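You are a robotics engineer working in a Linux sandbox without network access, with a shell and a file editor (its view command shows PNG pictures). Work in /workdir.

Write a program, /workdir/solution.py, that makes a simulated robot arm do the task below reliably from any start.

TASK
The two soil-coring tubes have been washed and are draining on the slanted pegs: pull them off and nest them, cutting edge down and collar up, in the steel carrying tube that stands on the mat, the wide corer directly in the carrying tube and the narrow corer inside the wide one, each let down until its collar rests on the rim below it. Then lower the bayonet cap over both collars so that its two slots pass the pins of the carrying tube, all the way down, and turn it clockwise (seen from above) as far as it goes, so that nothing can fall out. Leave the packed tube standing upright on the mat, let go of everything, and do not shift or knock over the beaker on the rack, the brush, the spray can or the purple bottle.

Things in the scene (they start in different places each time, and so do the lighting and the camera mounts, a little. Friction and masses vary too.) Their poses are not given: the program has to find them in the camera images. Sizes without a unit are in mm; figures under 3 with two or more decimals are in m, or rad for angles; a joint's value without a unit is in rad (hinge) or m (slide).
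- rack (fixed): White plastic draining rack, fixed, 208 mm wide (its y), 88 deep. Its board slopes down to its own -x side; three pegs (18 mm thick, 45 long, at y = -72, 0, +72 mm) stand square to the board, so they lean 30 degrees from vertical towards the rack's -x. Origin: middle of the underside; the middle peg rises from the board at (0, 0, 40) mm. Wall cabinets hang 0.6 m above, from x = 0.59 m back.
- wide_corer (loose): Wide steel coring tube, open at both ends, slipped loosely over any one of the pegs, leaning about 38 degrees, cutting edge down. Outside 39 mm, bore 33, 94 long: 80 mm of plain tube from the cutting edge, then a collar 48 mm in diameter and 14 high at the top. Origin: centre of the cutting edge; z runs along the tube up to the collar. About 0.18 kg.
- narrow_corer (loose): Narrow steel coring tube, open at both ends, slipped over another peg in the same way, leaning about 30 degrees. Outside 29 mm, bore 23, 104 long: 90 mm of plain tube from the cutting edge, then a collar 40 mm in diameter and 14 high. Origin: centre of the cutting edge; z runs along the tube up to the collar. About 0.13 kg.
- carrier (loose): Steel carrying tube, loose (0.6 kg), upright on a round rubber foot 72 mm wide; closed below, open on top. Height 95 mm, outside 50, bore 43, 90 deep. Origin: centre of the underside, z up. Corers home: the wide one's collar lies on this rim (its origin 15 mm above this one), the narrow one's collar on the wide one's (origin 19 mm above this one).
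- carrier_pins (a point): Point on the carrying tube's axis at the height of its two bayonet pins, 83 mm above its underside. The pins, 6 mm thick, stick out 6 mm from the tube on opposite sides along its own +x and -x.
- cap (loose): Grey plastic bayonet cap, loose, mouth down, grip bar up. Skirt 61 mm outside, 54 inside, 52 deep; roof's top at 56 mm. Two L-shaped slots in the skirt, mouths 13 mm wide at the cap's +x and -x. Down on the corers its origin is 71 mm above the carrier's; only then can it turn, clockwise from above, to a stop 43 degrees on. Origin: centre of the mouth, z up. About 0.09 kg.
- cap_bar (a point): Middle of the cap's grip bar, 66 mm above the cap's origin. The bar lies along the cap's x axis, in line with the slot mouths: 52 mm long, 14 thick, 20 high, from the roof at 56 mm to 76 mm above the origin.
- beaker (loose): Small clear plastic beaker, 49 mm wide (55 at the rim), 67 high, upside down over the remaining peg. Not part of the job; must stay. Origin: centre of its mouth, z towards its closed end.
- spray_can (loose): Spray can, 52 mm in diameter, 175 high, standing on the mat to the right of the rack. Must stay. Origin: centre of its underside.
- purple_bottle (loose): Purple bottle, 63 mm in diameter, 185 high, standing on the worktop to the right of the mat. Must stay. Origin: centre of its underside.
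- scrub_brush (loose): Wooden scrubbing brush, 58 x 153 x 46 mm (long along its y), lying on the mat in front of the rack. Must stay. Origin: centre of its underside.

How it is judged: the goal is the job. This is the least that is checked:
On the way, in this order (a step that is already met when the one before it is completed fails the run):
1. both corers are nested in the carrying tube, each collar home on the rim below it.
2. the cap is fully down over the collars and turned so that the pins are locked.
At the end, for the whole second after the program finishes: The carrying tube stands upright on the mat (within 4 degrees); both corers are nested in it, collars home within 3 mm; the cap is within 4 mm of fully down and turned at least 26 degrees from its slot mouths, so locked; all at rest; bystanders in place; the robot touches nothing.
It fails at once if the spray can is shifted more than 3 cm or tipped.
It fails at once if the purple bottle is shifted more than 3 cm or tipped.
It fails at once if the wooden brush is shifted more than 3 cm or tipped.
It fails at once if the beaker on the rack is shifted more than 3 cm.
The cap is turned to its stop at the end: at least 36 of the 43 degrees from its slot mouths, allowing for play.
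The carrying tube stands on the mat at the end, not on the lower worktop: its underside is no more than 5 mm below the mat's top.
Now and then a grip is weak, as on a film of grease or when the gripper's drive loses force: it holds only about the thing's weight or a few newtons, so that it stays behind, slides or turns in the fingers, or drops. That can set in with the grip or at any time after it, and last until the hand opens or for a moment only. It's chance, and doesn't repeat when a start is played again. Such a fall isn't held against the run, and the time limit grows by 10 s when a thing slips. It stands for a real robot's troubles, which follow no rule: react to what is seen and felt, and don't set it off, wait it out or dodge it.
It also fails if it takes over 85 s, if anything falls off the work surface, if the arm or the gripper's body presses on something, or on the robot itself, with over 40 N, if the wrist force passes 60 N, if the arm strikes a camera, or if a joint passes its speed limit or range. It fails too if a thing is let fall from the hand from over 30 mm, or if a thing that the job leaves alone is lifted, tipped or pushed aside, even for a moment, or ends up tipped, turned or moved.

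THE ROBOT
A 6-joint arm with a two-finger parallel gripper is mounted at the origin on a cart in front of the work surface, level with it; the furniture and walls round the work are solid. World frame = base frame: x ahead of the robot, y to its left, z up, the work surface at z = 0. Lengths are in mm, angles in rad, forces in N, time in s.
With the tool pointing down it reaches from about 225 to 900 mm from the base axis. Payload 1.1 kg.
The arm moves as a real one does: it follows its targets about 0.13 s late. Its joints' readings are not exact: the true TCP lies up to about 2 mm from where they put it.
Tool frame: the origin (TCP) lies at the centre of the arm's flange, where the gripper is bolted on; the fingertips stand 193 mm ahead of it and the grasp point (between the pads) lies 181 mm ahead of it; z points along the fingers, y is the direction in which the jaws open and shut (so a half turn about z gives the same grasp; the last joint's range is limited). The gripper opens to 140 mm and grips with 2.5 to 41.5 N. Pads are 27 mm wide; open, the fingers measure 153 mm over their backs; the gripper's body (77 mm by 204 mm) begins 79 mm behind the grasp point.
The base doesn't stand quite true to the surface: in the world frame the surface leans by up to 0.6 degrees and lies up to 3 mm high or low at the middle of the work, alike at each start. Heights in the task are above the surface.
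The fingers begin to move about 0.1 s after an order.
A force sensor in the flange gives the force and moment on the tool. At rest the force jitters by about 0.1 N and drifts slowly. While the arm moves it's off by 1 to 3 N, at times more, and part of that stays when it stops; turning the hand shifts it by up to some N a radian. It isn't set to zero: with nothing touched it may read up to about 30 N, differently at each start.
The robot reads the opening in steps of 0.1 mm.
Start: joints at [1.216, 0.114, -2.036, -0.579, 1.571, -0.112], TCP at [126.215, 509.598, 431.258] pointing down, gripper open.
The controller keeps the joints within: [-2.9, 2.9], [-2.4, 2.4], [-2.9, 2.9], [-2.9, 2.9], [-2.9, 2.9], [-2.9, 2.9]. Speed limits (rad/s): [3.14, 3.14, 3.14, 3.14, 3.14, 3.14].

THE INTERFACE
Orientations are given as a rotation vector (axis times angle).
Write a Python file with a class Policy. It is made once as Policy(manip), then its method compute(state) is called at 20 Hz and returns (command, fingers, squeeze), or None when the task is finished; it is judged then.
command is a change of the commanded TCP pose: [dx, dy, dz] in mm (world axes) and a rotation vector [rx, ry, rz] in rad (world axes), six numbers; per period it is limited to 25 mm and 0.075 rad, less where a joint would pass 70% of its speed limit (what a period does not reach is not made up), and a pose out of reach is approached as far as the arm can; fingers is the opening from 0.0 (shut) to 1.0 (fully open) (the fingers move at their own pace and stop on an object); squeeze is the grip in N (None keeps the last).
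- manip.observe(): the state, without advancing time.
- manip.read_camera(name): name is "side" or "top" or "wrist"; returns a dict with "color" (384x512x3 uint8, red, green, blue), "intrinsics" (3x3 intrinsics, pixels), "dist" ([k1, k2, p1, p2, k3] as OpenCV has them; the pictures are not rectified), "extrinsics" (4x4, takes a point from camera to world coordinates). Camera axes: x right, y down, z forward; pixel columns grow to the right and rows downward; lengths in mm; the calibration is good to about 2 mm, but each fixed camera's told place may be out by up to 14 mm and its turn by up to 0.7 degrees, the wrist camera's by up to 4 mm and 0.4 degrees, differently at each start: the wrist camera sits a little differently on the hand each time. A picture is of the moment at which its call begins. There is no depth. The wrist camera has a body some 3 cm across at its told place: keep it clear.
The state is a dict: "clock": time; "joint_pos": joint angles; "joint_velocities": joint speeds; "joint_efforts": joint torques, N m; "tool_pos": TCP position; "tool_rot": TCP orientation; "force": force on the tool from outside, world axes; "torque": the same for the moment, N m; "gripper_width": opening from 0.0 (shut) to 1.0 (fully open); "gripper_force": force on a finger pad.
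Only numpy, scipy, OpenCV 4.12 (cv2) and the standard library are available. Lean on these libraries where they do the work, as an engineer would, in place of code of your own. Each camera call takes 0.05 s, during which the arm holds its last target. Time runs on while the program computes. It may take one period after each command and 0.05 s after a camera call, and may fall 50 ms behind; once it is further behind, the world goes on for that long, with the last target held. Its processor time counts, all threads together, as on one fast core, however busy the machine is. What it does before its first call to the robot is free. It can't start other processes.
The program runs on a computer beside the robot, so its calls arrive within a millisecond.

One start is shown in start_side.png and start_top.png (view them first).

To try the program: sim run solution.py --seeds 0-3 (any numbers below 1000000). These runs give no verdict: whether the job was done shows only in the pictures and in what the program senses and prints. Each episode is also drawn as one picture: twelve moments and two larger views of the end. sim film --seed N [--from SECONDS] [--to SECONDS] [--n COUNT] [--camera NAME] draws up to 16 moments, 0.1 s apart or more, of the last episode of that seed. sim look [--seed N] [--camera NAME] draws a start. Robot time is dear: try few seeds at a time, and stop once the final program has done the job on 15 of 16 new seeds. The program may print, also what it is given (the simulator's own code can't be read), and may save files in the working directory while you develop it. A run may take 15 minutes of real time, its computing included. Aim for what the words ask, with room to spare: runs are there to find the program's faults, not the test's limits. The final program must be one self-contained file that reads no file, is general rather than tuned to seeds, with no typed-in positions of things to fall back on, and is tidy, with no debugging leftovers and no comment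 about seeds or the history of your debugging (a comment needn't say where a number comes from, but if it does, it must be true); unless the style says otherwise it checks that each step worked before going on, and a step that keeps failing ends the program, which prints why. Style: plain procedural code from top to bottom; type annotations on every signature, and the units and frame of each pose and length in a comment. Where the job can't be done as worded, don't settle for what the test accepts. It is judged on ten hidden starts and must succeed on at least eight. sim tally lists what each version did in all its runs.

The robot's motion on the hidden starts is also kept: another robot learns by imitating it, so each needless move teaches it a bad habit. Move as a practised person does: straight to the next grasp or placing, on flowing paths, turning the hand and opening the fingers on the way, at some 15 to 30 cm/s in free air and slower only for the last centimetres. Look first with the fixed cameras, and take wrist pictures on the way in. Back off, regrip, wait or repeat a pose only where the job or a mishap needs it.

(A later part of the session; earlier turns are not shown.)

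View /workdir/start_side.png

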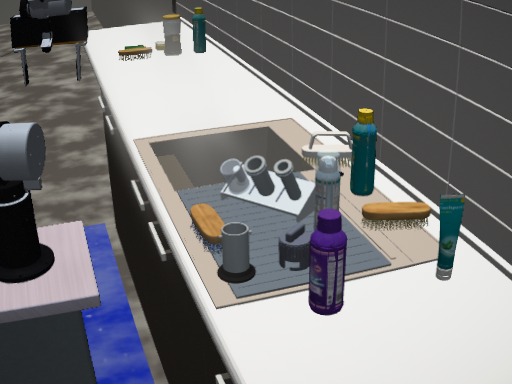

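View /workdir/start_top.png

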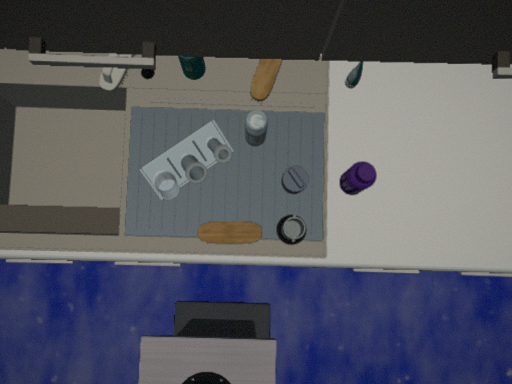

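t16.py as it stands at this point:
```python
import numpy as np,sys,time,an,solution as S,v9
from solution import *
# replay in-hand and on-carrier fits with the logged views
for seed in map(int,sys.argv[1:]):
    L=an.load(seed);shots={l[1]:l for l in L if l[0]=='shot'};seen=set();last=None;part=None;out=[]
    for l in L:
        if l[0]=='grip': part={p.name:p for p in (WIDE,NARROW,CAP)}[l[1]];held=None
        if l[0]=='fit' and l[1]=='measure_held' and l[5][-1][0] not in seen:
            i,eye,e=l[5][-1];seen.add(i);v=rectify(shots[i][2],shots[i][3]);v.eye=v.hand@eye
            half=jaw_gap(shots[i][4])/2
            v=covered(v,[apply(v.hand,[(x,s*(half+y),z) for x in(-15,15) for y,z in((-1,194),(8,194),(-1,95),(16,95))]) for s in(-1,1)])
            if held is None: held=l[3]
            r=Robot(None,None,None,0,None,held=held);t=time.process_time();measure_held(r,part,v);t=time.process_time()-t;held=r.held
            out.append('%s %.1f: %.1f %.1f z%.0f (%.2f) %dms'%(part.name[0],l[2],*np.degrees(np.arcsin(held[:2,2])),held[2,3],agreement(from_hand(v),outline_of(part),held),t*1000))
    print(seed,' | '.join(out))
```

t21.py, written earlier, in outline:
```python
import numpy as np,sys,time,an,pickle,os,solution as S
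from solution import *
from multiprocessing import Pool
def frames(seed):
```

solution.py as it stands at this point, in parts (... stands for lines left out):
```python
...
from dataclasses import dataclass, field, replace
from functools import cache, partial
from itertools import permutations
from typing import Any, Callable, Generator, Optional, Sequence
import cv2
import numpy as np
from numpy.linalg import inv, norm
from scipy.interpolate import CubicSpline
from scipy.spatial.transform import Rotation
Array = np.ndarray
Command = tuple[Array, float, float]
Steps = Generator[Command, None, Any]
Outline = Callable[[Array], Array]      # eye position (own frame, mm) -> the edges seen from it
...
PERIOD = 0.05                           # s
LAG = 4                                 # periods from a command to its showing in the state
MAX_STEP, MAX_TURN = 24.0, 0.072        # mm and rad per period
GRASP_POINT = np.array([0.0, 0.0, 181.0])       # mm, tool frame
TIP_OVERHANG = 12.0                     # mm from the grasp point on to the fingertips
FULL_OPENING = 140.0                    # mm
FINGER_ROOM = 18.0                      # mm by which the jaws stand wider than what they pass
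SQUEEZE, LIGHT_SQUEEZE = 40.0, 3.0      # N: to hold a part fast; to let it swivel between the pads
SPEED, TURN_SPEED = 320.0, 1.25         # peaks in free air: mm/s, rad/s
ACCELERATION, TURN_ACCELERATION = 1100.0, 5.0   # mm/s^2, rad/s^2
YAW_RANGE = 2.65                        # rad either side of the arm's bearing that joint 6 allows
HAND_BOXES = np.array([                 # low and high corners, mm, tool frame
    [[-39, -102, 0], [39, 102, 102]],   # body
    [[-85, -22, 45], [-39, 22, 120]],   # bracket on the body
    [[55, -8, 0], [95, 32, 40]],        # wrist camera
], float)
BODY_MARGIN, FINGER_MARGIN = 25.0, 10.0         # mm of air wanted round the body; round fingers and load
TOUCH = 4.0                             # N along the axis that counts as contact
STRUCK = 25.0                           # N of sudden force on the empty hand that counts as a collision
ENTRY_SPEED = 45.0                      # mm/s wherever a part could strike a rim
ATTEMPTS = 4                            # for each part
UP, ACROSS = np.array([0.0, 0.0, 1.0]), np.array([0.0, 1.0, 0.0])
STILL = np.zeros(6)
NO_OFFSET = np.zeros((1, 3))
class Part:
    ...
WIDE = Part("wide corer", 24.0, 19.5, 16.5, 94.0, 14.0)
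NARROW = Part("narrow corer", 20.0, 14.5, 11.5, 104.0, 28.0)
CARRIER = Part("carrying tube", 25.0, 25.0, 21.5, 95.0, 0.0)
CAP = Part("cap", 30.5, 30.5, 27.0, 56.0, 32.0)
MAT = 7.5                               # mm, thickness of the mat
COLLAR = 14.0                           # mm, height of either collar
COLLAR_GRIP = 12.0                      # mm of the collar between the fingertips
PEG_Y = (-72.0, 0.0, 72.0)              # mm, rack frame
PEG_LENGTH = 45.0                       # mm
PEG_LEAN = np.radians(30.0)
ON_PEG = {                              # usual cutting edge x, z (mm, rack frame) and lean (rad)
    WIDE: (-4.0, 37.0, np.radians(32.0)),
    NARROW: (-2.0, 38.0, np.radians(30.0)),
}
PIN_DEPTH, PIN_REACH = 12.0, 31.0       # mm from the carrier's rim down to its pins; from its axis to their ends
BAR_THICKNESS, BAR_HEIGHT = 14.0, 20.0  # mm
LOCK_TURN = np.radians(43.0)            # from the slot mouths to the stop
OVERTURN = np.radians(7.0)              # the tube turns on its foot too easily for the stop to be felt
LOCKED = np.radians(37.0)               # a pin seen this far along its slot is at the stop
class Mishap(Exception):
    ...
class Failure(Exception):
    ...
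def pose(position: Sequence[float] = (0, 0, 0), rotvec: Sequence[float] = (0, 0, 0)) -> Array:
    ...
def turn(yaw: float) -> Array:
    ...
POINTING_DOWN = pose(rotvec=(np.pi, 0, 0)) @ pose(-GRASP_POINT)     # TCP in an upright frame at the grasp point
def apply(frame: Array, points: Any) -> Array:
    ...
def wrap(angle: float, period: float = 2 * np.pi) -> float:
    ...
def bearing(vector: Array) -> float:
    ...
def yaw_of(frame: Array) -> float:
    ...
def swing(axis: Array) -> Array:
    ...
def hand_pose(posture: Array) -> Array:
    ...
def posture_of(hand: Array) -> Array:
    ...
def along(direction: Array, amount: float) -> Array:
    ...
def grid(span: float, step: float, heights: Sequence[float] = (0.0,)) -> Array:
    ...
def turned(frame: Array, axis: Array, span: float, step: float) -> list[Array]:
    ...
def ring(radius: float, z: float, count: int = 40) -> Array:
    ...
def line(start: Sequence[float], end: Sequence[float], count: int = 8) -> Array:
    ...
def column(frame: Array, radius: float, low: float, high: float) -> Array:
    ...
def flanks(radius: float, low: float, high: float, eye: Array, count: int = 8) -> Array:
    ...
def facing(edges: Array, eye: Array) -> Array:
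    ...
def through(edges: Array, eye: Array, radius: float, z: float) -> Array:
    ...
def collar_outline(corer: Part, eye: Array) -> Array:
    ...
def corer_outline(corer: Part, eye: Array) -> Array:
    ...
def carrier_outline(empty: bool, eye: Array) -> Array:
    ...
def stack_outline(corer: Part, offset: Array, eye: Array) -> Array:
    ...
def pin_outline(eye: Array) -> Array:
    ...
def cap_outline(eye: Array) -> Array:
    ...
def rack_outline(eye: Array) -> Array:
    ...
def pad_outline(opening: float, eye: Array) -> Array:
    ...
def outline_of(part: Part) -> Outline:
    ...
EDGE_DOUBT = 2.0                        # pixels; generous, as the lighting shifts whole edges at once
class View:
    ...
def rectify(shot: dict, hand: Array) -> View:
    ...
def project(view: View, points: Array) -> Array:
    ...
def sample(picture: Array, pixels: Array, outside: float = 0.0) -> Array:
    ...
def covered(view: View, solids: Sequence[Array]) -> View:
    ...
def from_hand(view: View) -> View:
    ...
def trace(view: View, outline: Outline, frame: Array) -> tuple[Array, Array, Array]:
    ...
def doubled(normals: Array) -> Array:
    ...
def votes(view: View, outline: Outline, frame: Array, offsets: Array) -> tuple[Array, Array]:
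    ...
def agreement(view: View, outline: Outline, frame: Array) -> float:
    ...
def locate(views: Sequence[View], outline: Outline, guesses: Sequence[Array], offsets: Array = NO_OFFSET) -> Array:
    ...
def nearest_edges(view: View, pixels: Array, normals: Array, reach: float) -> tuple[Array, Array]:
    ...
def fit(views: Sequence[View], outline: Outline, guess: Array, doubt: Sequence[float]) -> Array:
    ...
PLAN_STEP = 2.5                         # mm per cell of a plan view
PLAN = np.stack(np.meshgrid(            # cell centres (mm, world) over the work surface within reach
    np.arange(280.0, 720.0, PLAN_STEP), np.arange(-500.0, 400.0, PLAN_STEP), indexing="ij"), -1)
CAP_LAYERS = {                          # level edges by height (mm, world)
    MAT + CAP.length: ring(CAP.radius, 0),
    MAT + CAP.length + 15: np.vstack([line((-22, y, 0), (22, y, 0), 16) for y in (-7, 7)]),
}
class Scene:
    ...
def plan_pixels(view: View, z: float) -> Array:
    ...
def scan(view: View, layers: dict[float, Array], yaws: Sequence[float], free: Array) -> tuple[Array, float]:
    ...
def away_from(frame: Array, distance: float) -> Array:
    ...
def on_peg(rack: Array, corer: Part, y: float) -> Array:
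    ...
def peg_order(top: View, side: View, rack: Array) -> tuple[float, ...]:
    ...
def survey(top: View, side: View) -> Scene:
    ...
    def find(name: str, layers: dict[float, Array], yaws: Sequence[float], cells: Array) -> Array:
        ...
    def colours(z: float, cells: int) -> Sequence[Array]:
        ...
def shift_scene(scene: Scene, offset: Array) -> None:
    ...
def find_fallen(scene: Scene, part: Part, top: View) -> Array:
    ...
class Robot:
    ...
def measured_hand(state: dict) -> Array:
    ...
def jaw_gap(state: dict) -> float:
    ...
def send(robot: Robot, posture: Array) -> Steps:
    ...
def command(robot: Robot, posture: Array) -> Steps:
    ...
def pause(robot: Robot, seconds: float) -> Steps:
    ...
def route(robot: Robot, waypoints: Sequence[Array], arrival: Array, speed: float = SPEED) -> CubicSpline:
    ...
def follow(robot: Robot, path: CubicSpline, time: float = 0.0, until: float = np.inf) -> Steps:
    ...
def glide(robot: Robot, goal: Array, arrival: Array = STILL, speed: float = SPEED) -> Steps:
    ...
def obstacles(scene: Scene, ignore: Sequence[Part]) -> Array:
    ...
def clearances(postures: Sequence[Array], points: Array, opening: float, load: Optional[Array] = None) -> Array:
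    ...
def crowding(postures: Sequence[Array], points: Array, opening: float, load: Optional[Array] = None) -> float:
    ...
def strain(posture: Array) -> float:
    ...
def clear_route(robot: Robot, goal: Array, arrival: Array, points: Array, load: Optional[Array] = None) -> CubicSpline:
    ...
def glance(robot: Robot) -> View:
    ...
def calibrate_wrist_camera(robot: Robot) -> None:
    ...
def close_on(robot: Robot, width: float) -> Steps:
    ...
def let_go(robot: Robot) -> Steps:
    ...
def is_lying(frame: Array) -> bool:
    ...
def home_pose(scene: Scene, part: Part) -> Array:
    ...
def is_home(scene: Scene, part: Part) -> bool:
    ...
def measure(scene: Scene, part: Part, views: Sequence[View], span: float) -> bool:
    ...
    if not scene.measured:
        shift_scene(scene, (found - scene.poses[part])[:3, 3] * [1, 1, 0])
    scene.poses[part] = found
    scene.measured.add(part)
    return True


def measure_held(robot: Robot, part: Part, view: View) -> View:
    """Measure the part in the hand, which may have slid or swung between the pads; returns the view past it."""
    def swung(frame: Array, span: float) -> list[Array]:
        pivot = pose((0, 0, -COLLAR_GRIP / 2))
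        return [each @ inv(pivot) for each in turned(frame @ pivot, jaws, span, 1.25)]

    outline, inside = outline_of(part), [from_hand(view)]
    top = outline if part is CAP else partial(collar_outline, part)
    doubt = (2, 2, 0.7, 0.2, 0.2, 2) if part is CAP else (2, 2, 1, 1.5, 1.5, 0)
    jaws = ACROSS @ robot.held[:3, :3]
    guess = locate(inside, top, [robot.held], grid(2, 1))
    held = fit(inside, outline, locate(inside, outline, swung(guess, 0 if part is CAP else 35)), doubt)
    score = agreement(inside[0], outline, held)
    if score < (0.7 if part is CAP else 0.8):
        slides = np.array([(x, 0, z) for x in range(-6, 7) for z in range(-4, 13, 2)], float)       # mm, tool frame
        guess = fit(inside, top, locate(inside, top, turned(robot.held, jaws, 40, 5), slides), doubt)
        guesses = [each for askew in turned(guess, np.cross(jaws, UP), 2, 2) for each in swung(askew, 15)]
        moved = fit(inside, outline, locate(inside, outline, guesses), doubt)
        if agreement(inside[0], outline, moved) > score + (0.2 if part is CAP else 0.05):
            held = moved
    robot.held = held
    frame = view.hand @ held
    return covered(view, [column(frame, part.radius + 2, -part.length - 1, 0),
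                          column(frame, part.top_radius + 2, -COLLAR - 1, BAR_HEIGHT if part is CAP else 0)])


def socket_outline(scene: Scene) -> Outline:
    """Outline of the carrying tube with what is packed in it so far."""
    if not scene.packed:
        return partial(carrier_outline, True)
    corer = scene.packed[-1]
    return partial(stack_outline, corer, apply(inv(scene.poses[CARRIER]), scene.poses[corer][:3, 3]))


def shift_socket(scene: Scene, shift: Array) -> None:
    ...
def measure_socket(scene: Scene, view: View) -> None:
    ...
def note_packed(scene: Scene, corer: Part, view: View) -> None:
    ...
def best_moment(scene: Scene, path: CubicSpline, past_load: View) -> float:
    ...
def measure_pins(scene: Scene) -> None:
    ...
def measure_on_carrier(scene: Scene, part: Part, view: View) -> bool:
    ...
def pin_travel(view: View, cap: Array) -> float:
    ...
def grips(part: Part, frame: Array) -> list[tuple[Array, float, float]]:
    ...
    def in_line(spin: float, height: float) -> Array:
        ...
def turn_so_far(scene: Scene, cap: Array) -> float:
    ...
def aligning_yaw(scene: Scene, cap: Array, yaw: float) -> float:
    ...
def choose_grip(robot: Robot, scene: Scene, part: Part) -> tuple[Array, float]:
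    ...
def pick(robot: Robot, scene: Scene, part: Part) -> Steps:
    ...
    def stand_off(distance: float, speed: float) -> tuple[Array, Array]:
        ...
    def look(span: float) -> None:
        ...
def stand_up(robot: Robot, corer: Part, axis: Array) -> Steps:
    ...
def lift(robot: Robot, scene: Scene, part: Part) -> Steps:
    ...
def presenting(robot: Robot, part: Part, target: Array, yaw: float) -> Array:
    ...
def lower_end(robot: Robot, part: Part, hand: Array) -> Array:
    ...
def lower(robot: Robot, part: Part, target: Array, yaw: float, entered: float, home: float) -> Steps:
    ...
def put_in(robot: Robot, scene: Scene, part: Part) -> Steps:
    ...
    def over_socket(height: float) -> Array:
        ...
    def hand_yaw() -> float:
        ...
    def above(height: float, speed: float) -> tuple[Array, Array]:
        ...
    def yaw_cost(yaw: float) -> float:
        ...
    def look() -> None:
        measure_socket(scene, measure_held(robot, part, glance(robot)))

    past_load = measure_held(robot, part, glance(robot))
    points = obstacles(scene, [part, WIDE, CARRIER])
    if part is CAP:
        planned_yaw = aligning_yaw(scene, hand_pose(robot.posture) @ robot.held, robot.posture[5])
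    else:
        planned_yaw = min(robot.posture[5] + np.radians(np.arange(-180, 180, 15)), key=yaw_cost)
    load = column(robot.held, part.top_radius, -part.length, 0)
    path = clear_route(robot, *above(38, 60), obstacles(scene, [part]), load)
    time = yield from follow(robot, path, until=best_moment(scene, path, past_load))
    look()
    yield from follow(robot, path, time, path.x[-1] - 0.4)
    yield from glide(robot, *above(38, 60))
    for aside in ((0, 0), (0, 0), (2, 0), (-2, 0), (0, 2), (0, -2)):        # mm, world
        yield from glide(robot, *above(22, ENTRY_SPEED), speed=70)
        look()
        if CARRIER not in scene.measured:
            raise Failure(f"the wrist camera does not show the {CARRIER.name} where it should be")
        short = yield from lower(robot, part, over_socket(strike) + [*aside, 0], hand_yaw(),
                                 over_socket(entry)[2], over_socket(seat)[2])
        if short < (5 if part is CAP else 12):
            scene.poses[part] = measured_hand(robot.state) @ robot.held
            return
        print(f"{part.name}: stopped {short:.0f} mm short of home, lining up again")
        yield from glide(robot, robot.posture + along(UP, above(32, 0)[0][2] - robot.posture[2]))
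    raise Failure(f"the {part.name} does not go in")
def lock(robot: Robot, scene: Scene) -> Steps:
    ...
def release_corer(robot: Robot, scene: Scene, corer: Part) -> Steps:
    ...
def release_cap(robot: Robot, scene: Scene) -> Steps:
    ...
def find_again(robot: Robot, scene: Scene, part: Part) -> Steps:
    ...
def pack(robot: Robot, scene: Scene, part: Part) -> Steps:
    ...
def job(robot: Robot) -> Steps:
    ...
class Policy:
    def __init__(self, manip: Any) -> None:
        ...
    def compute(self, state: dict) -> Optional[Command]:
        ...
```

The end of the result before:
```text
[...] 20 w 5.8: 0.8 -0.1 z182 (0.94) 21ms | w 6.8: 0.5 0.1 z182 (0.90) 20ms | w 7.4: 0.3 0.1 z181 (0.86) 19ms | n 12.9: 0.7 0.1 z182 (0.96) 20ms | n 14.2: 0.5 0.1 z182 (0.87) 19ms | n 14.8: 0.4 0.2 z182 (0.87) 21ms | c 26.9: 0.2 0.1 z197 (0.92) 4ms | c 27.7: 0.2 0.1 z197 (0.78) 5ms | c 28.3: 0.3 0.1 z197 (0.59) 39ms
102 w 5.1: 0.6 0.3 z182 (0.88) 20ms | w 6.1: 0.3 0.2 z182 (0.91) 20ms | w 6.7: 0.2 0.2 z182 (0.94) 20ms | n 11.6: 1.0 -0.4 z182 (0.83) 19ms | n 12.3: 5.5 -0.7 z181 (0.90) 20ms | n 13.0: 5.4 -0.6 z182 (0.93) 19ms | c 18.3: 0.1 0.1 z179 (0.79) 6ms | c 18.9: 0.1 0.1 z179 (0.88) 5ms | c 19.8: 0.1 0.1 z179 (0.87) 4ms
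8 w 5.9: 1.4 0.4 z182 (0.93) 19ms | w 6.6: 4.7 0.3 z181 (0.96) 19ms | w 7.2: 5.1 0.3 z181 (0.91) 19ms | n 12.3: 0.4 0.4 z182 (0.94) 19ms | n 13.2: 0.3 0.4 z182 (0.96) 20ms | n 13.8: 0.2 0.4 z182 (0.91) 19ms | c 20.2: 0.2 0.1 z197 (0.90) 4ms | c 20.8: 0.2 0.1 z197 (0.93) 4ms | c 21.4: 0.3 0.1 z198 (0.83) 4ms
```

```bash
cd /workdir && python3 - <<'P'
s=open('solution.py').read()
a=s.index('def measure_held');b=s.index('def socket_outline')
s=s[:a]+'''def measure_held(robot: Robot, part: Part, view: View) -> View:
    """Measure the part in the hand, which may have slid or swung between the pads; returns the view past it."""
    def swung(frame: Array, span: float) -> list[Array]:
        pivot = pose((0, 0, -COLLAR_GRIP / 2))
        return [each @ inv(pivot) for each in turned(frame @ pivot, jaws, span, 1.25)]

    def consider(guesses: Sequence[Array], handicap: float) -> None:
        found = fit(inside, outline, locate(inside, outline, guesses), doubt)
        options.append((agreement(inside[0], outline, found) - handicap, found))

    outline, inside, options = outline_of(part), [from_hand(view)], []
    top = outline if part is CAP else partial(collar_outline, part)
    doubt = (2, 2, 0.7, 0.2, 0.2, 2) if part is CAP else (2, 2, 1, 1.5, 1.5, 0)
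    jaws = ACROSS @ robot.held[:3, :3]
    guess = locate(inside, top, [robot.held], grid(2, 1))
    consider([guess], 0.0)
    if part is not CAP:
        consider(swung(guess, 35), 0.015)
    if max(score for score, _ in options) < (0.7 if part is CAP else 0.77):
        slides = np.array([(x, 0, z) for x in range(-6, 7) for z in range(-4, 13, 2)], float)       # mm, tool frame
        guess = fit(inside, top, locate(inside, top, turned(robot.held, jaws, 40, 5), slides), doubt)
        consider([each for askew in turned(guess, np.cross(jaws, UP), 2, 2) for each in swung(askew, 15)],
                 0.2 if part is CAP else 0.05)
    robot.held = max(options, key=lambda option: option[0])[1]
    frame = view.hand @ robot.held
    return covered(view, [column(frame, part.radius + 2, -part.length - 1, 0),
                          column(frame, part.top_radius + 2, -COLLAR - 1, BAR_HEIGHT if part is CAP else 0)])


'''+s[b:]
open('solution.py','w').write(s)
P
python3 t21.py; python3 t16.py 16 19 102; cat >> t21.py <<'P'
P
python3 - <<'P'
# margin of the true pose over the best false swing, unperturbed, at the last look
import t21,numpy as np
from solution import *
M=[]
for s in (4,5,6,7,8,9,10,11,12,13,14,15,17,20,102):
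  for seed,name,n,sh,eye,true in t21.frames(s):
    if n!=3: continue
    part=WIDE if name[0]=='w' else NARROW;o=outline_of(part)
    v=rectify(sh[2],sh[3]);v.eye=v.hand@eye;half=jaw_gap(sh[4])/2
    v=from_hand(covered(v,[apply(v.hand,[(x,s*(half+y),z) for x in(-15,15) for y,z in((-1,194),(8,194),(-1,95),(16,95))]) for s in(-1,1)]))
    best=0
    for a in np.arange(-20,20.1,1):
        f=fit([v],o,pose((0,0,187))@pose(rotvec=(0,np.radians(a),0))@pose((0,0,-187))@true,(2,2,1,1.5,1.5,0))
        if norm(apply(f,(0,0,-part.length))-apply(true,(0,0,-part.length)))>2: best=max(best,agreement(v,o,f))
    M.append((round(agreement(v,o,true)-best,3),seed,name[0]))
print(sorted(M))
P
```

```text
look 1 bad per swing [1 1 0 0 0 0 0 0 0 0 0 0 0 0 0 0 0 1 0 0 0 0] of 30
look 2 bad per swing [0 0 1 0 0 0 0 0 0 0 0 0 0 0 0 0 0 0 0 1 0 0] of 30
look 3 bad per swing [1 1 0 0 0 0 0 0 0 0 0 0 0 0 3 1 3 4 1 2 1 2] of 30
(4, 'narrow corer', 3) [-1. -0. -0. -0.  0.  0.  0. -0. -0. -0.  0.  0. -0. -0.  8.  6. -1.  0. -0. -0. -0. -0.]
(5, 'narrow corer', 3) [ -0.  -1.   0.   0.   0.   0.   0.   0.   0.   0.   0.   0.  -0.   0.  -0.  -0.   0.   0.  -0. -27.  -0.  -0.]
(7, 'wide corer', 3) [ 6. -0. -0. -0. -0. -0. -0. -0. -0. -0. -0.  0. -0. -0. -0. -0.  0.  0. -1. -0.  0.  0.]
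(7, 'narrow corer', 3) [-1.  1. -0. -0.  0.  0. -0. -0. -0. -0. -0.  0. -0. -0. -0. -0.  0.  5. -0. -0. -0. -1.]
(8, 'wide corer', 3) [ 0.  0.  0.  0.  0. -0.  0.  0.  0. -0.  0.  0.  0.  0.  0. -0. -0. -0.  0.  0. 12.  0.]
(8, 'narrow corer', 3) [ 0. -0.  0.  0.  0.  0.  0. -0. -0. -0.  0.  0. -0.  0. -0.  0.  0.  6. -1. -0.  0. -1.]
(9, 'narrow corer', 1) [-1.  4. -0. -0.  0.  0.  0. -0. -0. -0. -0.  0. -0. -0. -0. -0. -0. -1. -0. -0. -0. -0.]
(9, 'narrow corer', 3) [ 0.  0.  0.  0.  0.  0.  0. -0. -0. -0.  0.  0. -0.  0. -0. -0. -0. -0. -0. -0. -0.  7.]
(10, 'narrow corer', 3) [ 0.  0. -0.  0.  0.  0.  0.  0. -0.  0.  0.  0. -0.  0.  8.  0.  0.  0.  0.  0.  0.  0.]
(11, 'wide corer', 1) [-4.  1.  1.  0. -0.  1.  0.  0.  0.  0.  0.  0.  0.  0.  0.  0.  0. -4.  1.  1.  0.  0.]
(11, 'narrow corer', 3) [ 0.  0.  0.  0.  0.  0.  0.  0. -0.  0.  0.  0.  0.  0. -0.  0.  0. -0.  0.  0.  0.  7.]
(12, 'narrow corer', 3) [-0. -1.  0.  0.  0.  0.  0. -0. -1. -0.  0.  0. -0. -0. -0. -0.  8.  8. -0. -0.  0. -0.]
(13, 'narrow corer', 3) [-0. -0.  0.  0.  0.  0. -0. -0. -0. -0.  0.  0. -0. -0. -0. -0. -0.  8. -0. -1.  0. -0.]
(15, 'narrow corer', 3) [  0.  -0.  -1.   0.  -0.   0.   0.  -0.  -0.  -0.   0.   0.  -0.  -0.   8.  -0.  -0.   0.   0. -10.  -1.  -0.]
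(17, 'narrow corer', 2) [-1. -0. -1. -0. -0. -0. -0. -0. -0. -0. -0. -0. -0. -0. -0. -0. -0. -0. -0. -1. -0. -0.]
(17, 'narrow corer', 3) [-1. -1. -1. -1. -0. -0. -0. -0. -0. -0. -0. -0. -0. -0. -0. -0.  7. -0. -1. -1. -0. -0.]
(20, 'wide corer', 3) [ 0. -0.  0. -1.  0.  0.  0.  0. -0.  0.  0.  0.  0.  0.  0.  0. 11.  0. -0.  0.  0.  0.]
(102, 'narrow corer', 3) [-1. -1. -0. -0. -0. -0. -0. -0. -0. -0. -0.  0. -0. -0. -0. -0. -0. -0. 12. -0. -0. -0.]
16 w 6.1: 1.1 -0.1 z182 (0.91) 23ms | w 6.8: 20.9 -0.7 z182 (0.90) 22ms | w 8.1: 14.5 -0.6 z182 (0.82) 21ms | n 14.0: 0.8 -0.0 z182 (0.92) 24ms | n 15.2: 28.3 -1.8 z182 (0.78) 58ms | n 16.5: 28.8 -1.9 z182 (0.81) 22ms | n 18.4: 29.1 -1.9 z182 (0.83) 21ms | n 20.2: 29.3 -1.9 z182 (0.86) 22ms | c 26.5: 0.2 0.0 z197 (0.92) 4ms | c 27.1: 0.2 0.1 z197 (0.91) 4ms | c 27.7: 0.2 0.1 z197 (0.75) 4ms
19 w 5.6: 0.6 0.3 z182 (0.95) 24ms | w 6.3: 0.4 0.3 z182 (0.97) 28ms | w 6.9: 0.4 0.3 z182 (0.85) 23ms | n 12.4: 0.2 -0.0 z182 (0.94) 22ms | n 30.0: 47.1 0.2 z176 (0.89) 60ms | n 30.8: 47.1 0.2 z176 (0.96) 26ms | n 31.6: 47.2 0.2 z175 (0.86) 27ms | c 36.7: 0.2 0.0 z197 (0.88) 4ms | c 37.3: 0.2 0.1 z197 (0.87) 5ms | c 37.9: 0.2 0.1 z197 (0.80) 5ms
102 w 5.1: 0.6 0.3 z182 (0.88) 24ms | w 6.1: 0.3 0.2 z182 (0.91) 29ms | w 6.7: 0.2 0.2 z182 (0.94) 28ms | n 11.6: 1.0 -0.4 z182 (0.83) 27ms | n 12.3: 5.5 -0.7 z181 (0.90) 27ms | n 13.0: 5.4 -0.6 z182 (0.93) 25ms | c 18.3: 0.1 0.1 z179 (0.79) 4ms | c 18.9: 0.1 0.1 z179 (0.88) 4ms | c 19.8: 0.1 0.1 z179 (0.87) 4ms
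[(0.009, 10, 'n'), (0.017, 17, 'n'), (0.024, 12, 'n'), (0.04, 8, 'n'), (0.043, 13, 'n'), (0.047, 14, 'w'), (0.048, 11, 'w'), (0.049, 7, 'n'), (0.049, 17, 'w'), (0.05, 10, 'w'), (0.05, 12, 'w'), (0.051, 6, 'n'), (0.051, 11, 'n'), (0.052, 14, 'n'), (0.054, 6, 'w'), (0.058, 102, 'n'), (0.059, 8, 'w'), (0.059, 102, 'w'), (0.062, 20, 'w'), (0.073, 4, 'n'), (0.077, 9, 'n'), (0.079, 7, 'w'), (0.079, 15, 'n'), (0.08, 13, 'w'), (0.081, 20, 'n'), (0.098, 5, 'w'), (0.104, 5, 'n'), (0.118, 4, 'w'), (0.13, 15, 'w'), (0.141, 9, 'w')]
```

```bash
cd /workdir && python3 - <<'P'
s=open('solution.py').read()
def rep(a,b):
    global s
    assert s.count(a)==1,(s.count(a),a)
    s=s.replace(a,b)
rep("consider(swung(guess, 35), 0.015)","consider(swung(guess, 35), 0.04)        # rims behind the corer can pass for its cutting edge")
rep("0.2 if part is CAP else 0.05)","0.2 if part is CAP else 0.07)")
rep('''above(32, 0)[0][2] - robot.posture[2]))
''','''above(48, 0)[0][2] - robot.posture[2]))
        look()
''')
open('solution.py','w').write(s)
P
python3 t21.py | head -3; python3 t16.py 16; sim run solution.py --seeds 200-207 2>&1 | grep -v 'printed:\|drawn' | sed 's/(forces smoothed.*limit)//'
```

```text
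look 1 bad per swing [1 1 0 0 0 0 0 0 0 0 0 0 1 0 0 0 0 1 0 0 0 0] of 30
look 2 bad per swing [0 0 1 0 0 0 0 0 0 0 0 0 0 1 0 0 0 0 0 1 0 0] of 30
look 3 bad per swing [1 1 0 0 0 0 0 0 0 0 0 0 2 2 4 1 2 4 1 2 0 2] of 30
16 w 6.1: 1.1 -0.1 z182 (0.91) 27ms | w 6.8: 20.9 -0.7 z182 (0.90) 23ms | w 8.1: 14.5 -0.6 z182 (0.82) 22ms | n 14.0: 0.8 -0.0 z182 (0.92) 23ms | n 15.2: 28.3 -1.8 z182 (0.78) 62ms | n 16.5: 28.8 -1.9 z182 (0.81) 26ms | n 18.4: 29.1 -1.9 z182 (0.83) 28ms | n 20.2: 29.3 -1.9 z182 (0.86) 23ms | c 26.5: 0.2 0.0 z197 (0.92) 5ms | c 27.1: 0.2 0.1 z197 (0.91) 4ms | c 27.7: 0.2 0.1 z197 (0.75) 5ms
seed 200: ran (26.79 s, 0.64 s of it while the program computed)
  peaks : {'wrist_N': 8.51, 'joint_speed': 0.42}
    packed and locked: the pin stands 41 degrees along its slot
seed 201: ran (26.77 s, 0.62 s of it while the program computed)
  peaks : {'wrist_N': 7.4, 'joint_speed': 0.41}
    packed and locked: the pin stands 41 degrees along its slot
seed 202: ran (26.12 s, 0.78 s of it while the program computed)
  peaks : {'wrist_N': 10.7, 'joint_speed': 0.4}
    packed and locked: the pin stands 41 degrees along its slot
seed 203: ran (25.29 s, 0.74 s of it while the program computed)
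  peaks : {'wrist_N': 7.9, 'joint_speed': 0.4}
    packed and locked: the pin stands 41 degrees along its slot
seed 204: ran (30.5 s, 0.6 s of it while the program computed)
  peaks : {'wrist_N': 9.39, 'joint_speed': 0.42}
    packed and locked: the pin stands 42 degrees along its slot
seed 205: ran (26.41 s, 0.61 s of it while the program computed)
  peaks : {'wrist_N': 6.46, 'joint_speed': 0.41}
    packed and locked: the pin stands 40 degrees along its slot
seed 206: ran (26.28 s, 0.63 s of it while the program computed)
  peaks : {'wrist_N': 8.89, 'joint_speed': 0.4}
    packed and locked: the pin stands 44 degrees along its slot
seed 207: ran (27.03 s, 0.63 s of it while the program computed)
  peaks : {'wrist_N': 7.96, 'joint_speed': 0.39}
    packed and locked: the pin stands 40 degrees along its slot
8 run
```

```bash
cd /workdir && md5sum solution.py; sim run solution.py --seeds 208-215 2>&1 | grep -v 'printed:\|drawn' | sed 's/(forces smoothed.*limit)//'; python3 - <<'P'
import glob,cv2,numpy as np
ims=[]
for s in range(200,216):
    im=cv2.imread(sorted(glob.glob(f'pics/film_*_{s}.png'))[-1]);w=im[675:,:600];t=im[675:,600:]
    c=np.hstack([cv2.resize(w[60:360,170:440],None,fx=1,fy=1),cv2.resize(t[110:350,130:490],(450,300))]);cv2.putText(c,str(s),(3,16),0,.6,(0,255,255),2);ims.append(c)
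cv2.imwrite('d/a.png',np.vstack([np.hstack(ims[i:i+2]) for i in range(0,8,2)]));cv2.imwrite('d/b.png',np.vstack([np.hstack(ims[i:i+2]) for i in range(8,16,2)]))
P
sim tally
```

View /workdir/d/a.png

View /workdir/d/b.png

```text
8a251f5356239754f9b01224fb154253  solution.py
seed 208: ran (25.99 s, 0.64 s of it while the program computed)
  peaks : {'wrist_N': 6.39, 'joint_speed': 0.41}
    packed and locked: the pin stands 42 degrees along its slot
seed 209: ran (27.47 s, 0.67 s of it while the program computed)
  peaks : {'wrist_N': 9.46, 'joint_speed': 0.45}
    packed and locked: the pin stands 43 degrees along its slot
seed 210: ran (27.95 s, 0.65 s of it while the program computed)
  peaks : {'wrist_N': 10.26, 'joint_speed': 0.43}
    packed and locked: the pin stands 41 degrees along its slot
seed 211: ran (26.52 s, 0.57 s of it while the program computed)
  peaks : {'wrist_N': 9.92, 'joint_speed': 0.46}
    packed and locked: the pin stands 41 degrees along its slot
seed 212: ran (26.49 s, 0.59 s of it while the program computed)
  peaks : {'wrist_N': 9.13, 'joint_speed': 0.39}
    packed and locked: the pin stands 42 degrees along its slot
seed 213: ran (26.55 s, 0.55 s of it while the program computed)
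  peaks : {'wrist_N': 6.79, 'joint_speed': 0.42}
    packed and locked: the pin stands 41 degrees along its slot
seed 214: ran (26.64 s, 0.59 s of it while the program computed)
  peaks : {'wrist_N': 8.86, 'joint_speed': 0.4}
    packed and locked: the pin stands 42 degrees along its slot
seed 215: ran (27.24 s, 0.69 s of it while the program computed)
  peaks : {'wrist_N': 9.24, 'joint_speed': 0.33}
    packed and locked: the pin stands 42 degrees along its slot
8 run
versions 1-3: 14 runs
version 4, dev.py: 1 runs, on seeds 0; peak wrist force 10 N, highest fall 0 mm, largest shift of a thing to be left alone 0 mm
version 5, dev.py: 5 runs, on seeds 1-5; peak wrist force 15 N, highest fall 0 mm, largest shift of a thing to be left alone 0 mm
version 6, dev.py: 4 runs, on seeds 1-4; peak wrist force 10 N, highest fall 0 mm, largest shift of a thing to be left alone 0 mm
version 7, dev.py: 8 runs, on seeds 4-11; peak wrist force 16 N, highest fall 0 mm, largest shift of a thing to be left alone 0 mm
version 8, dev.py: 8 runs, on seeds 5-6,10-15; peak wrist force 10 N, highest fall 0 mm, largest shift of a thing to be left alone 0 mm
version 9, dev.py: 4 runs, on seeds 16-19; peak wrist force 15 N, highest fall 57 mm, largest shift of a thing to be left alone 0 mm
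version 10, dev.py: 4 runs, on seeds 17-20; peak wrist force 61 N, highest fall 92 mm, largest shift of a thing to be left alone 0 mm
version 11, cap1.py: 48 runs, on seeds 12-59; peak wrist force 0 N, highest fall 0 mm, largest shift of a thing to be left alone 0 mm
version 12, dev.py: 2 runs, on seeds 19-20; peak wrist force 20 N, highest fall 102 mm, largest shift of a thing to be left alone 0 mm
version 13, solution.py: 8 runs, on seeds 100-107; peak wrist force 15 N, highest fall 0 mm, largest shift of a thing to be left alone 0 mm
version 14, dev.py: 1 runs, on seeds 102; peak wrist force 11 N, highest fall 0 mm, largest shift of a thing to be left alone 0 mm
version 15, solution.py as it stands: 16 runs, on seeds 200-215; peak wrist force 11 N, highest fall 0 mm, largest shift of a thing to be left alone 1 mm
```

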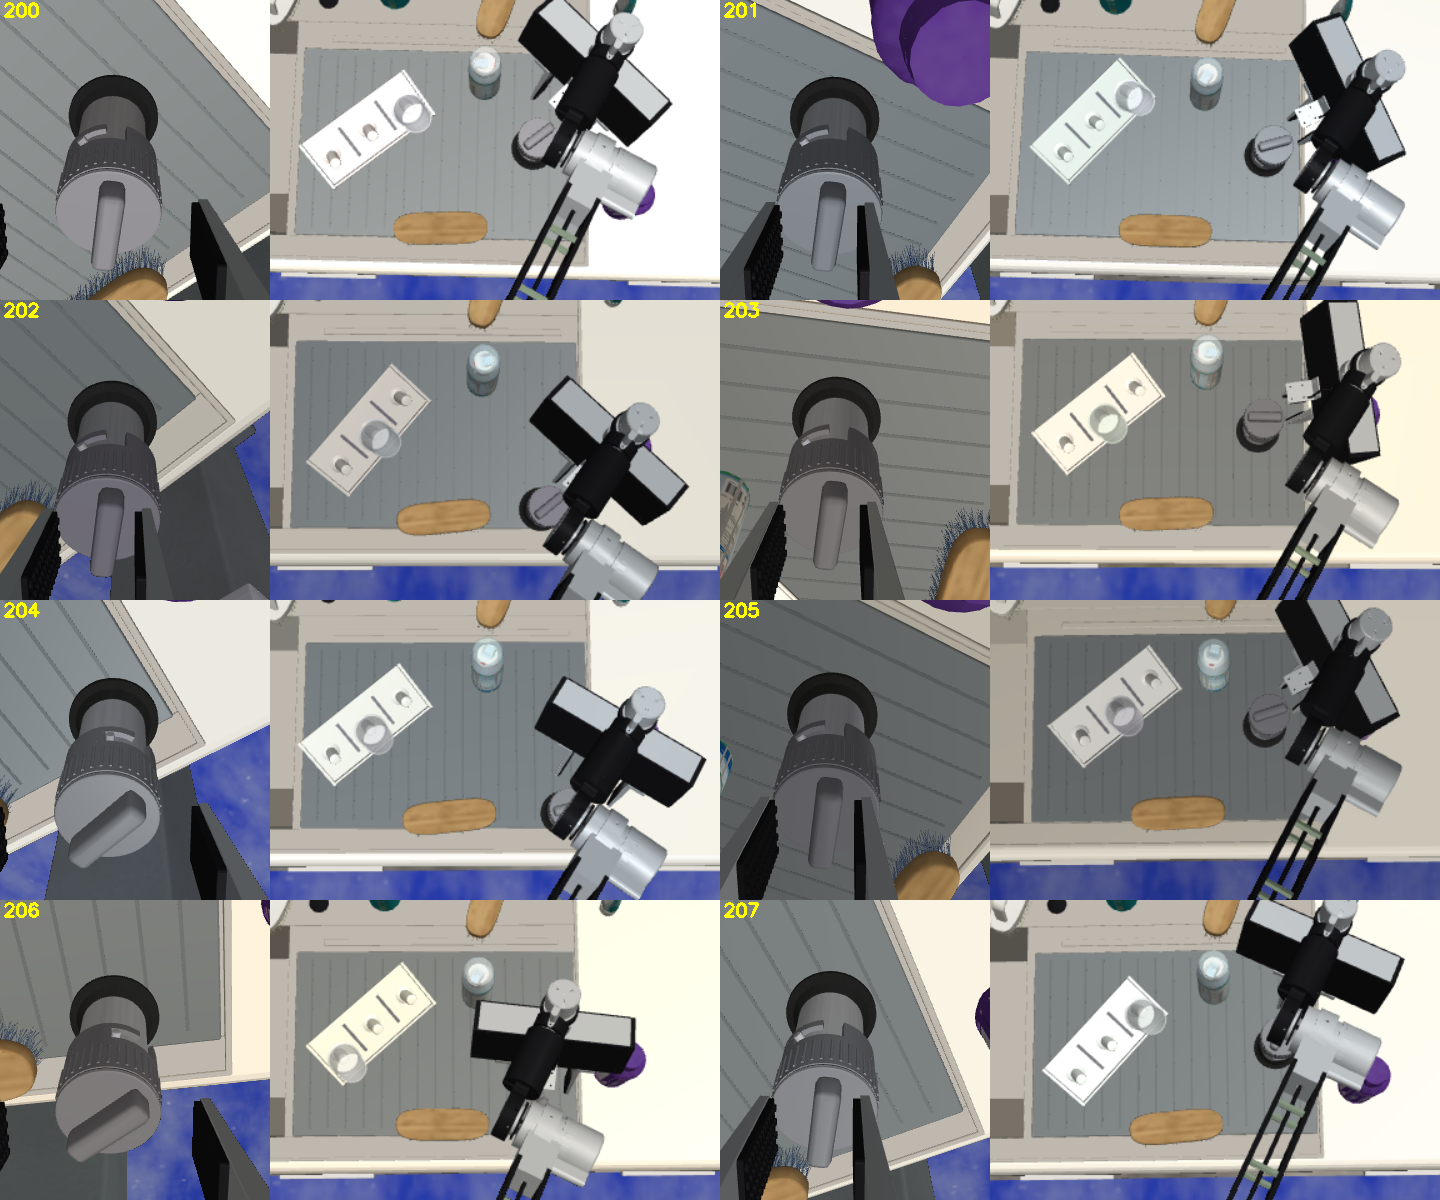

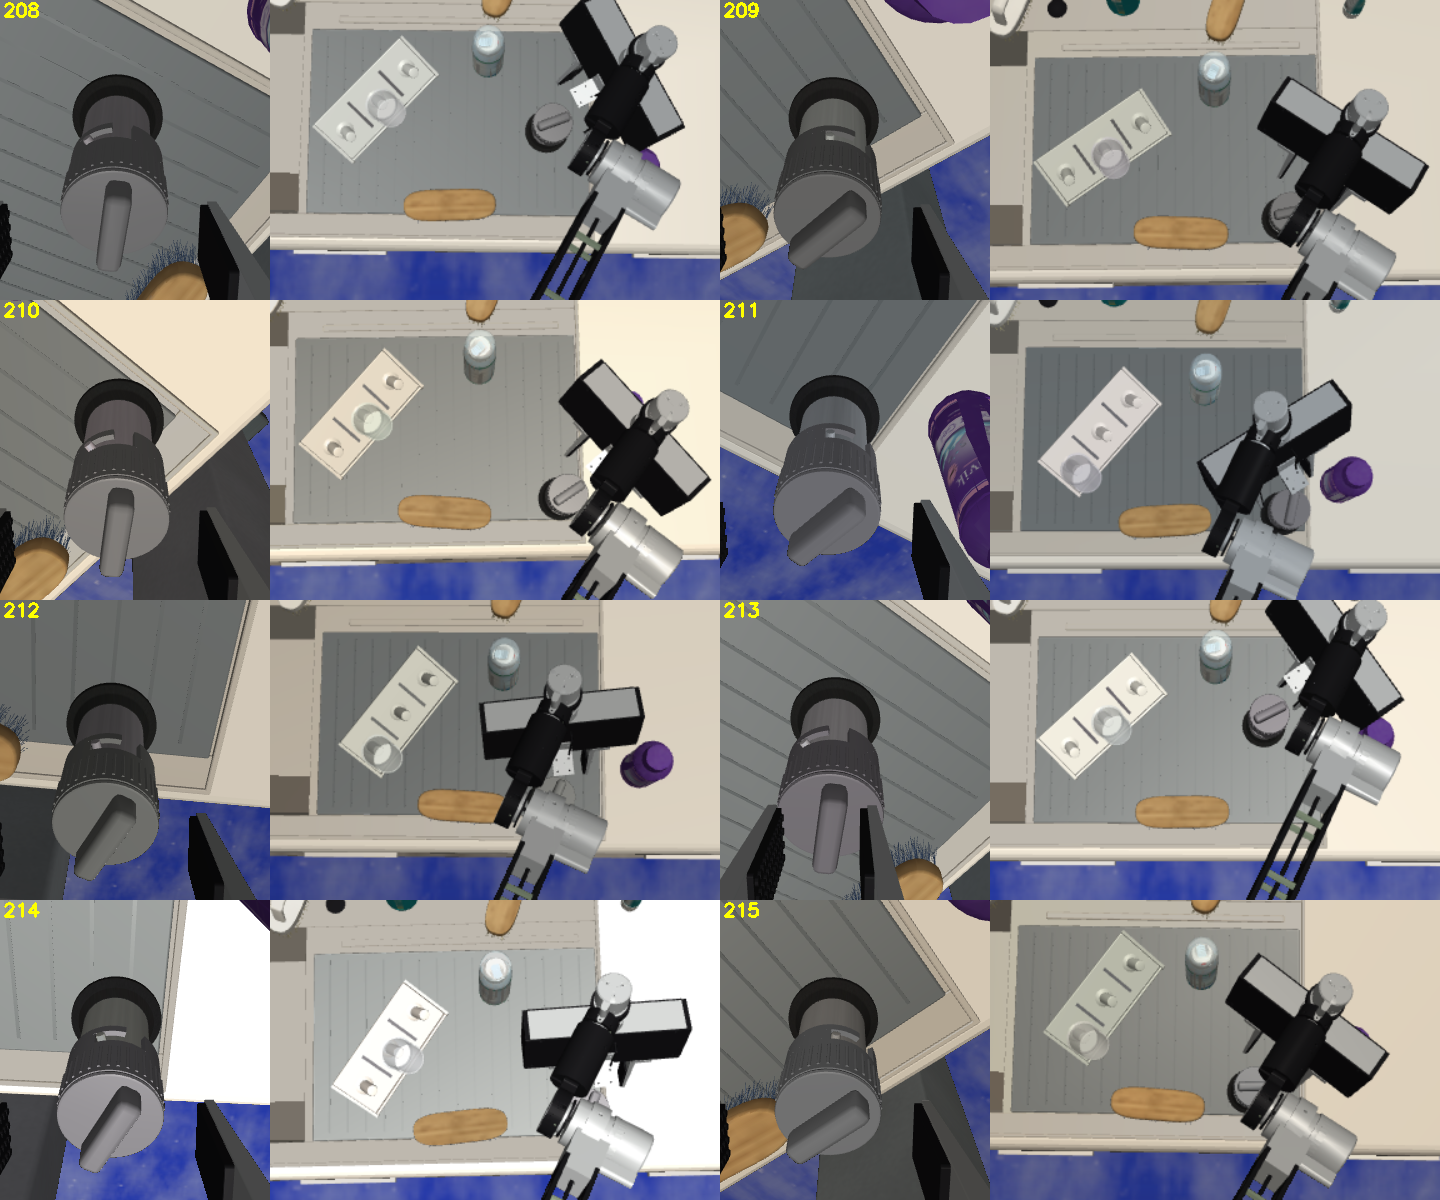

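```bash
cd /workdir && sim film --help; sim film --seed 200 --from 0 --to 26 --n 2 --camera top; python3 -c "
import cv2,glob,os;f=max(glob.glob('pics/part*'),key=os.path.getmtime);print(f,cv2.imread(f).shape)"
```

```text
usage: sim film [-h] [--seed SEED] [--from START] [--to STOP] [--n N]
                [--camera CAMERA]

options:
  -h, --help       show this help message and exit
  --seed SEED
  --from START
  --to STOP
  --n N
  --camera CAMERA
picture: /workdir/pics/part_1_200.png
pics/part_1_200.png (450, 1200, 3)
```

```bash
cd /workdir && cat > shift.py <<'P'
import subprocess,cv2,numpy as np,re
def film(s,a,b,n,cam):
    o=subprocess.run(f'sim film --seed {s} --from {a} --to {b} --n {n} --camera {cam}',shell=True,capture_output=True,text=True).stdout
    return cv2.imread(o.split('picture: ')[1].strip())
if __name__=='__main__':
    ims=[]
    for s in range(200,216):
        row=[]
        for cam,(y0,y1,x0,x1) in (('top',(120,330,140,480)),('side',(120,350,180,480))):
            im=film(s,0,40,2,cam);a,b=im[:,:600].astype(int),im[:,600:].astype(int)
            d=np.clip(128+5*(b-a),0,255).astype(np.uint8)[y0:y1,x0:x1];row.append(cv2.resize(d,(int(d.shape[1]*250/d.shape[0]),250)))
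        c=np.hstack(row);cv2.putText(c,str(s),(3,16),0,.6,(0,0,255),2);ims.append(c)
    cv2.imwrite('d/a.png',np.vstack([np.hstack(ims[i:i+2]) for i in range(0,8,2)]));cv2.imwrite('d/b.png',np.vstack([np.hstack(ims[i:i+2]) for i in range(8,16,2)]))
P
python3 shift.py
```

View /workdir/d/a.png

View /workdir/d/b.png

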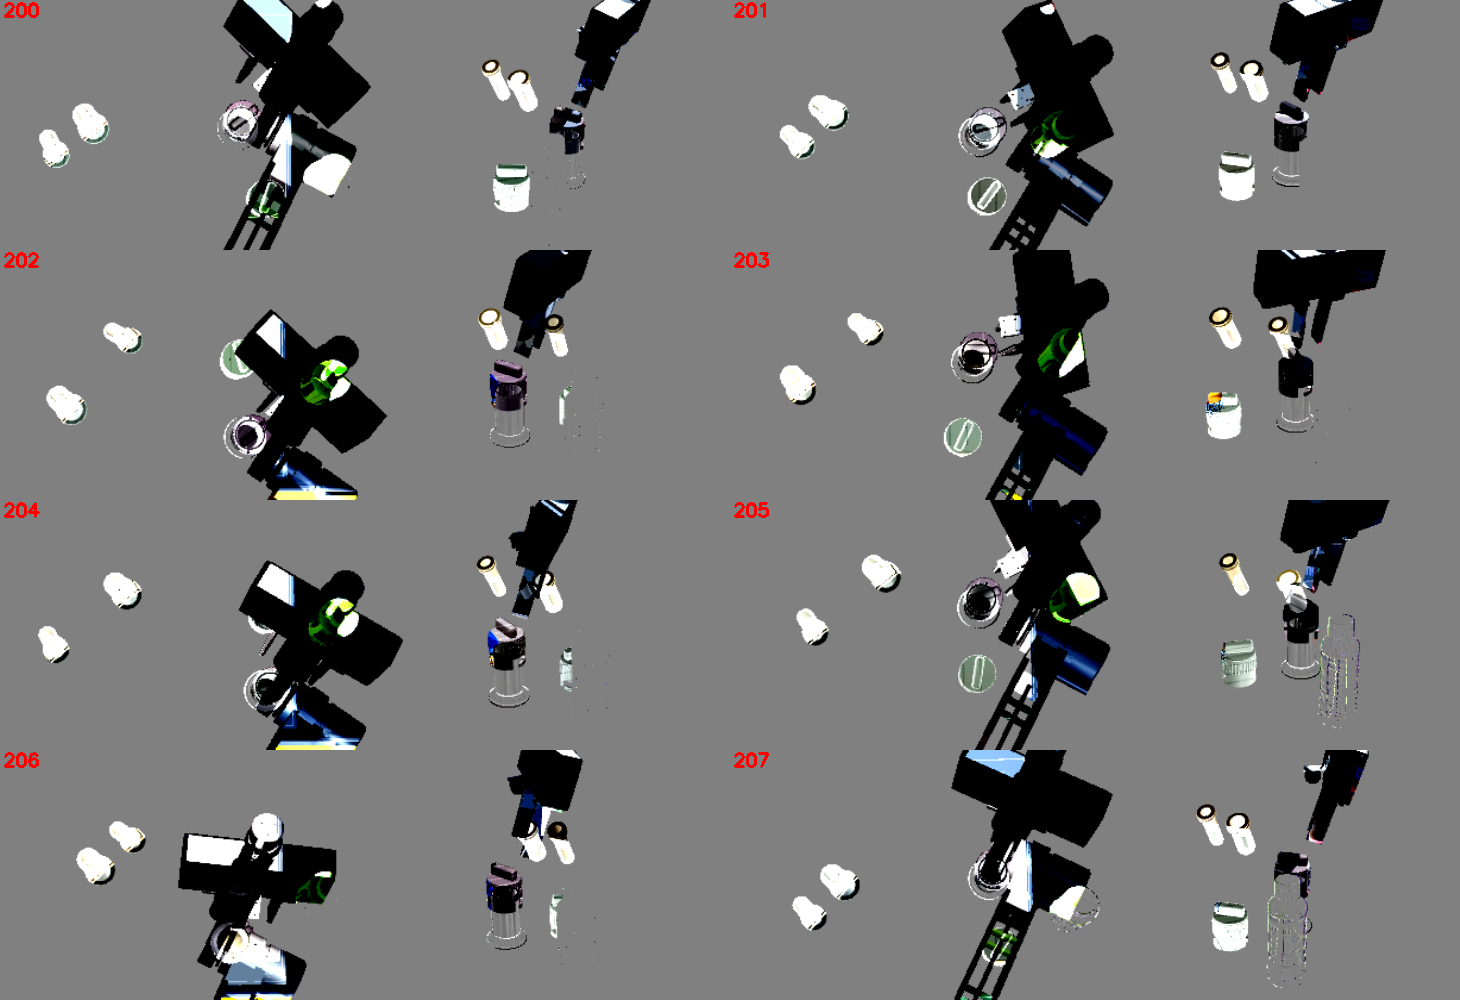

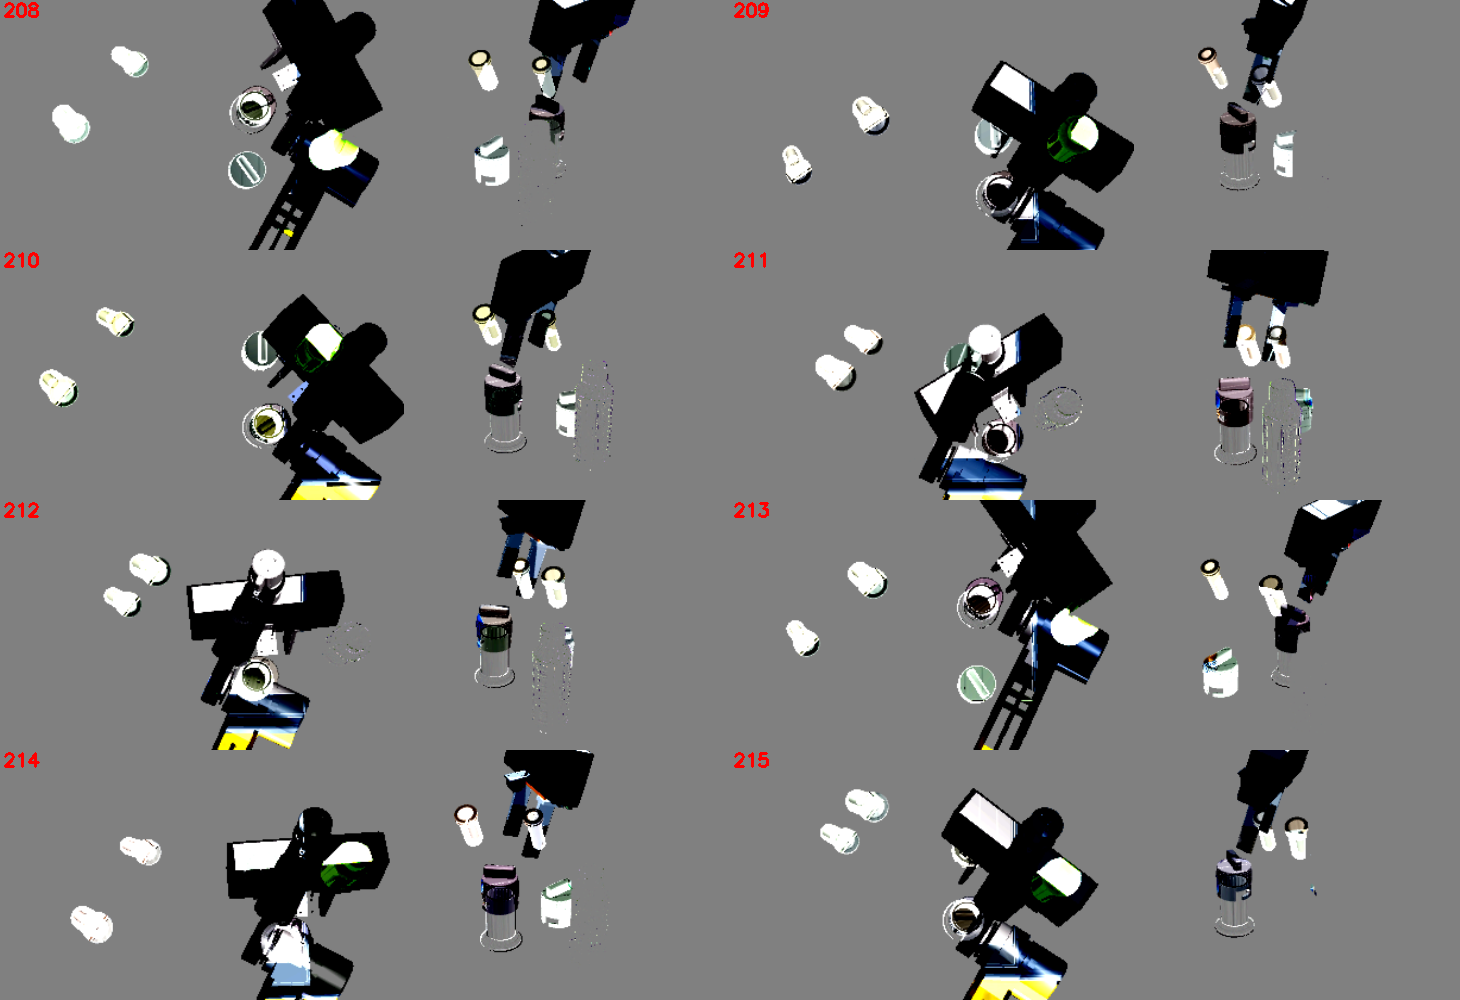

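```bash
cd /workdir && python3 - <<'P'
from shift import film
import numpy as np,cv2
for s in (205,207,211,212):
    out=[];ref=None
    for t in np.arange(0,26,2.0):
        im=film(s,0,max(t,.1),2,'side').astype(int);a,b=im[:,:600],im[:,600:]
        if ref is None:
            m=((a[...,0]-a[...,1]>25)&(a[...,2]-a[...,1]>10)&(a[...,0]-a[...,2]<70));m[:,:300]=0;m[:200]=0;ys,xs=np.nonzero(m)
            y1=int(np.percentile(ys,99));ref=(slice(y1-45,y1+4),slice(int(np.median(xs))-14,int(np.median(xs))+24))
        out.append(int(np.abs(a[ref]-b[ref]).sum()/100))
    print(s,out)
P
```

```text
205 [99, 65, 14, 84, 29, 28, 43, 40, 74, 79, 89, 92, 95]
207 [68, 84, 74, 83, 84, 84, 83, 83, 83, 83, 83, 83, 83]
211 [4, 40, 36, 64, 68, 77, 69, 80, 80, 76, 80, 76, 79]
212 [71, 3, 2, 22, 45, 40, 18, 23, 33, 28, 22, 26, 29]
```

```bash
cd /workdir && md5sum solution.py && python3 - <<'P'
import ast,re
s=open('solution.py').read();t=ast.parse(s)
print('unannotated',[n.name for n in ast.walk(t) if isinstance(n,ast.FunctionDef) and (n.returns is None or any(x.annotation is None and x.arg!='self' for x in n.args.args))])
print('long',[i+1 for i,l in enumerate(s.splitlines()) if len(l)>120],'lines',len(s.splitlines()),re.findall(r'(?i)seed|debug|open\(|pickle',s))
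P
grep -n 'print(' solution.py
```

```text
8a251f5356239754f9b01224fb154253  solution.py
unannotated []
long [] lines 1252 []
1131:        print(f"{part.name}: stopped {short:.0f} mm short of home, lining up again")
1182:    print(f"packed and locked: the pin stands {np.degrees(travel):.0f} degrees along its slot")
1223:            print(f"{part.name}: {reason}")
1251:            print(f"stopped: {reason}")
```

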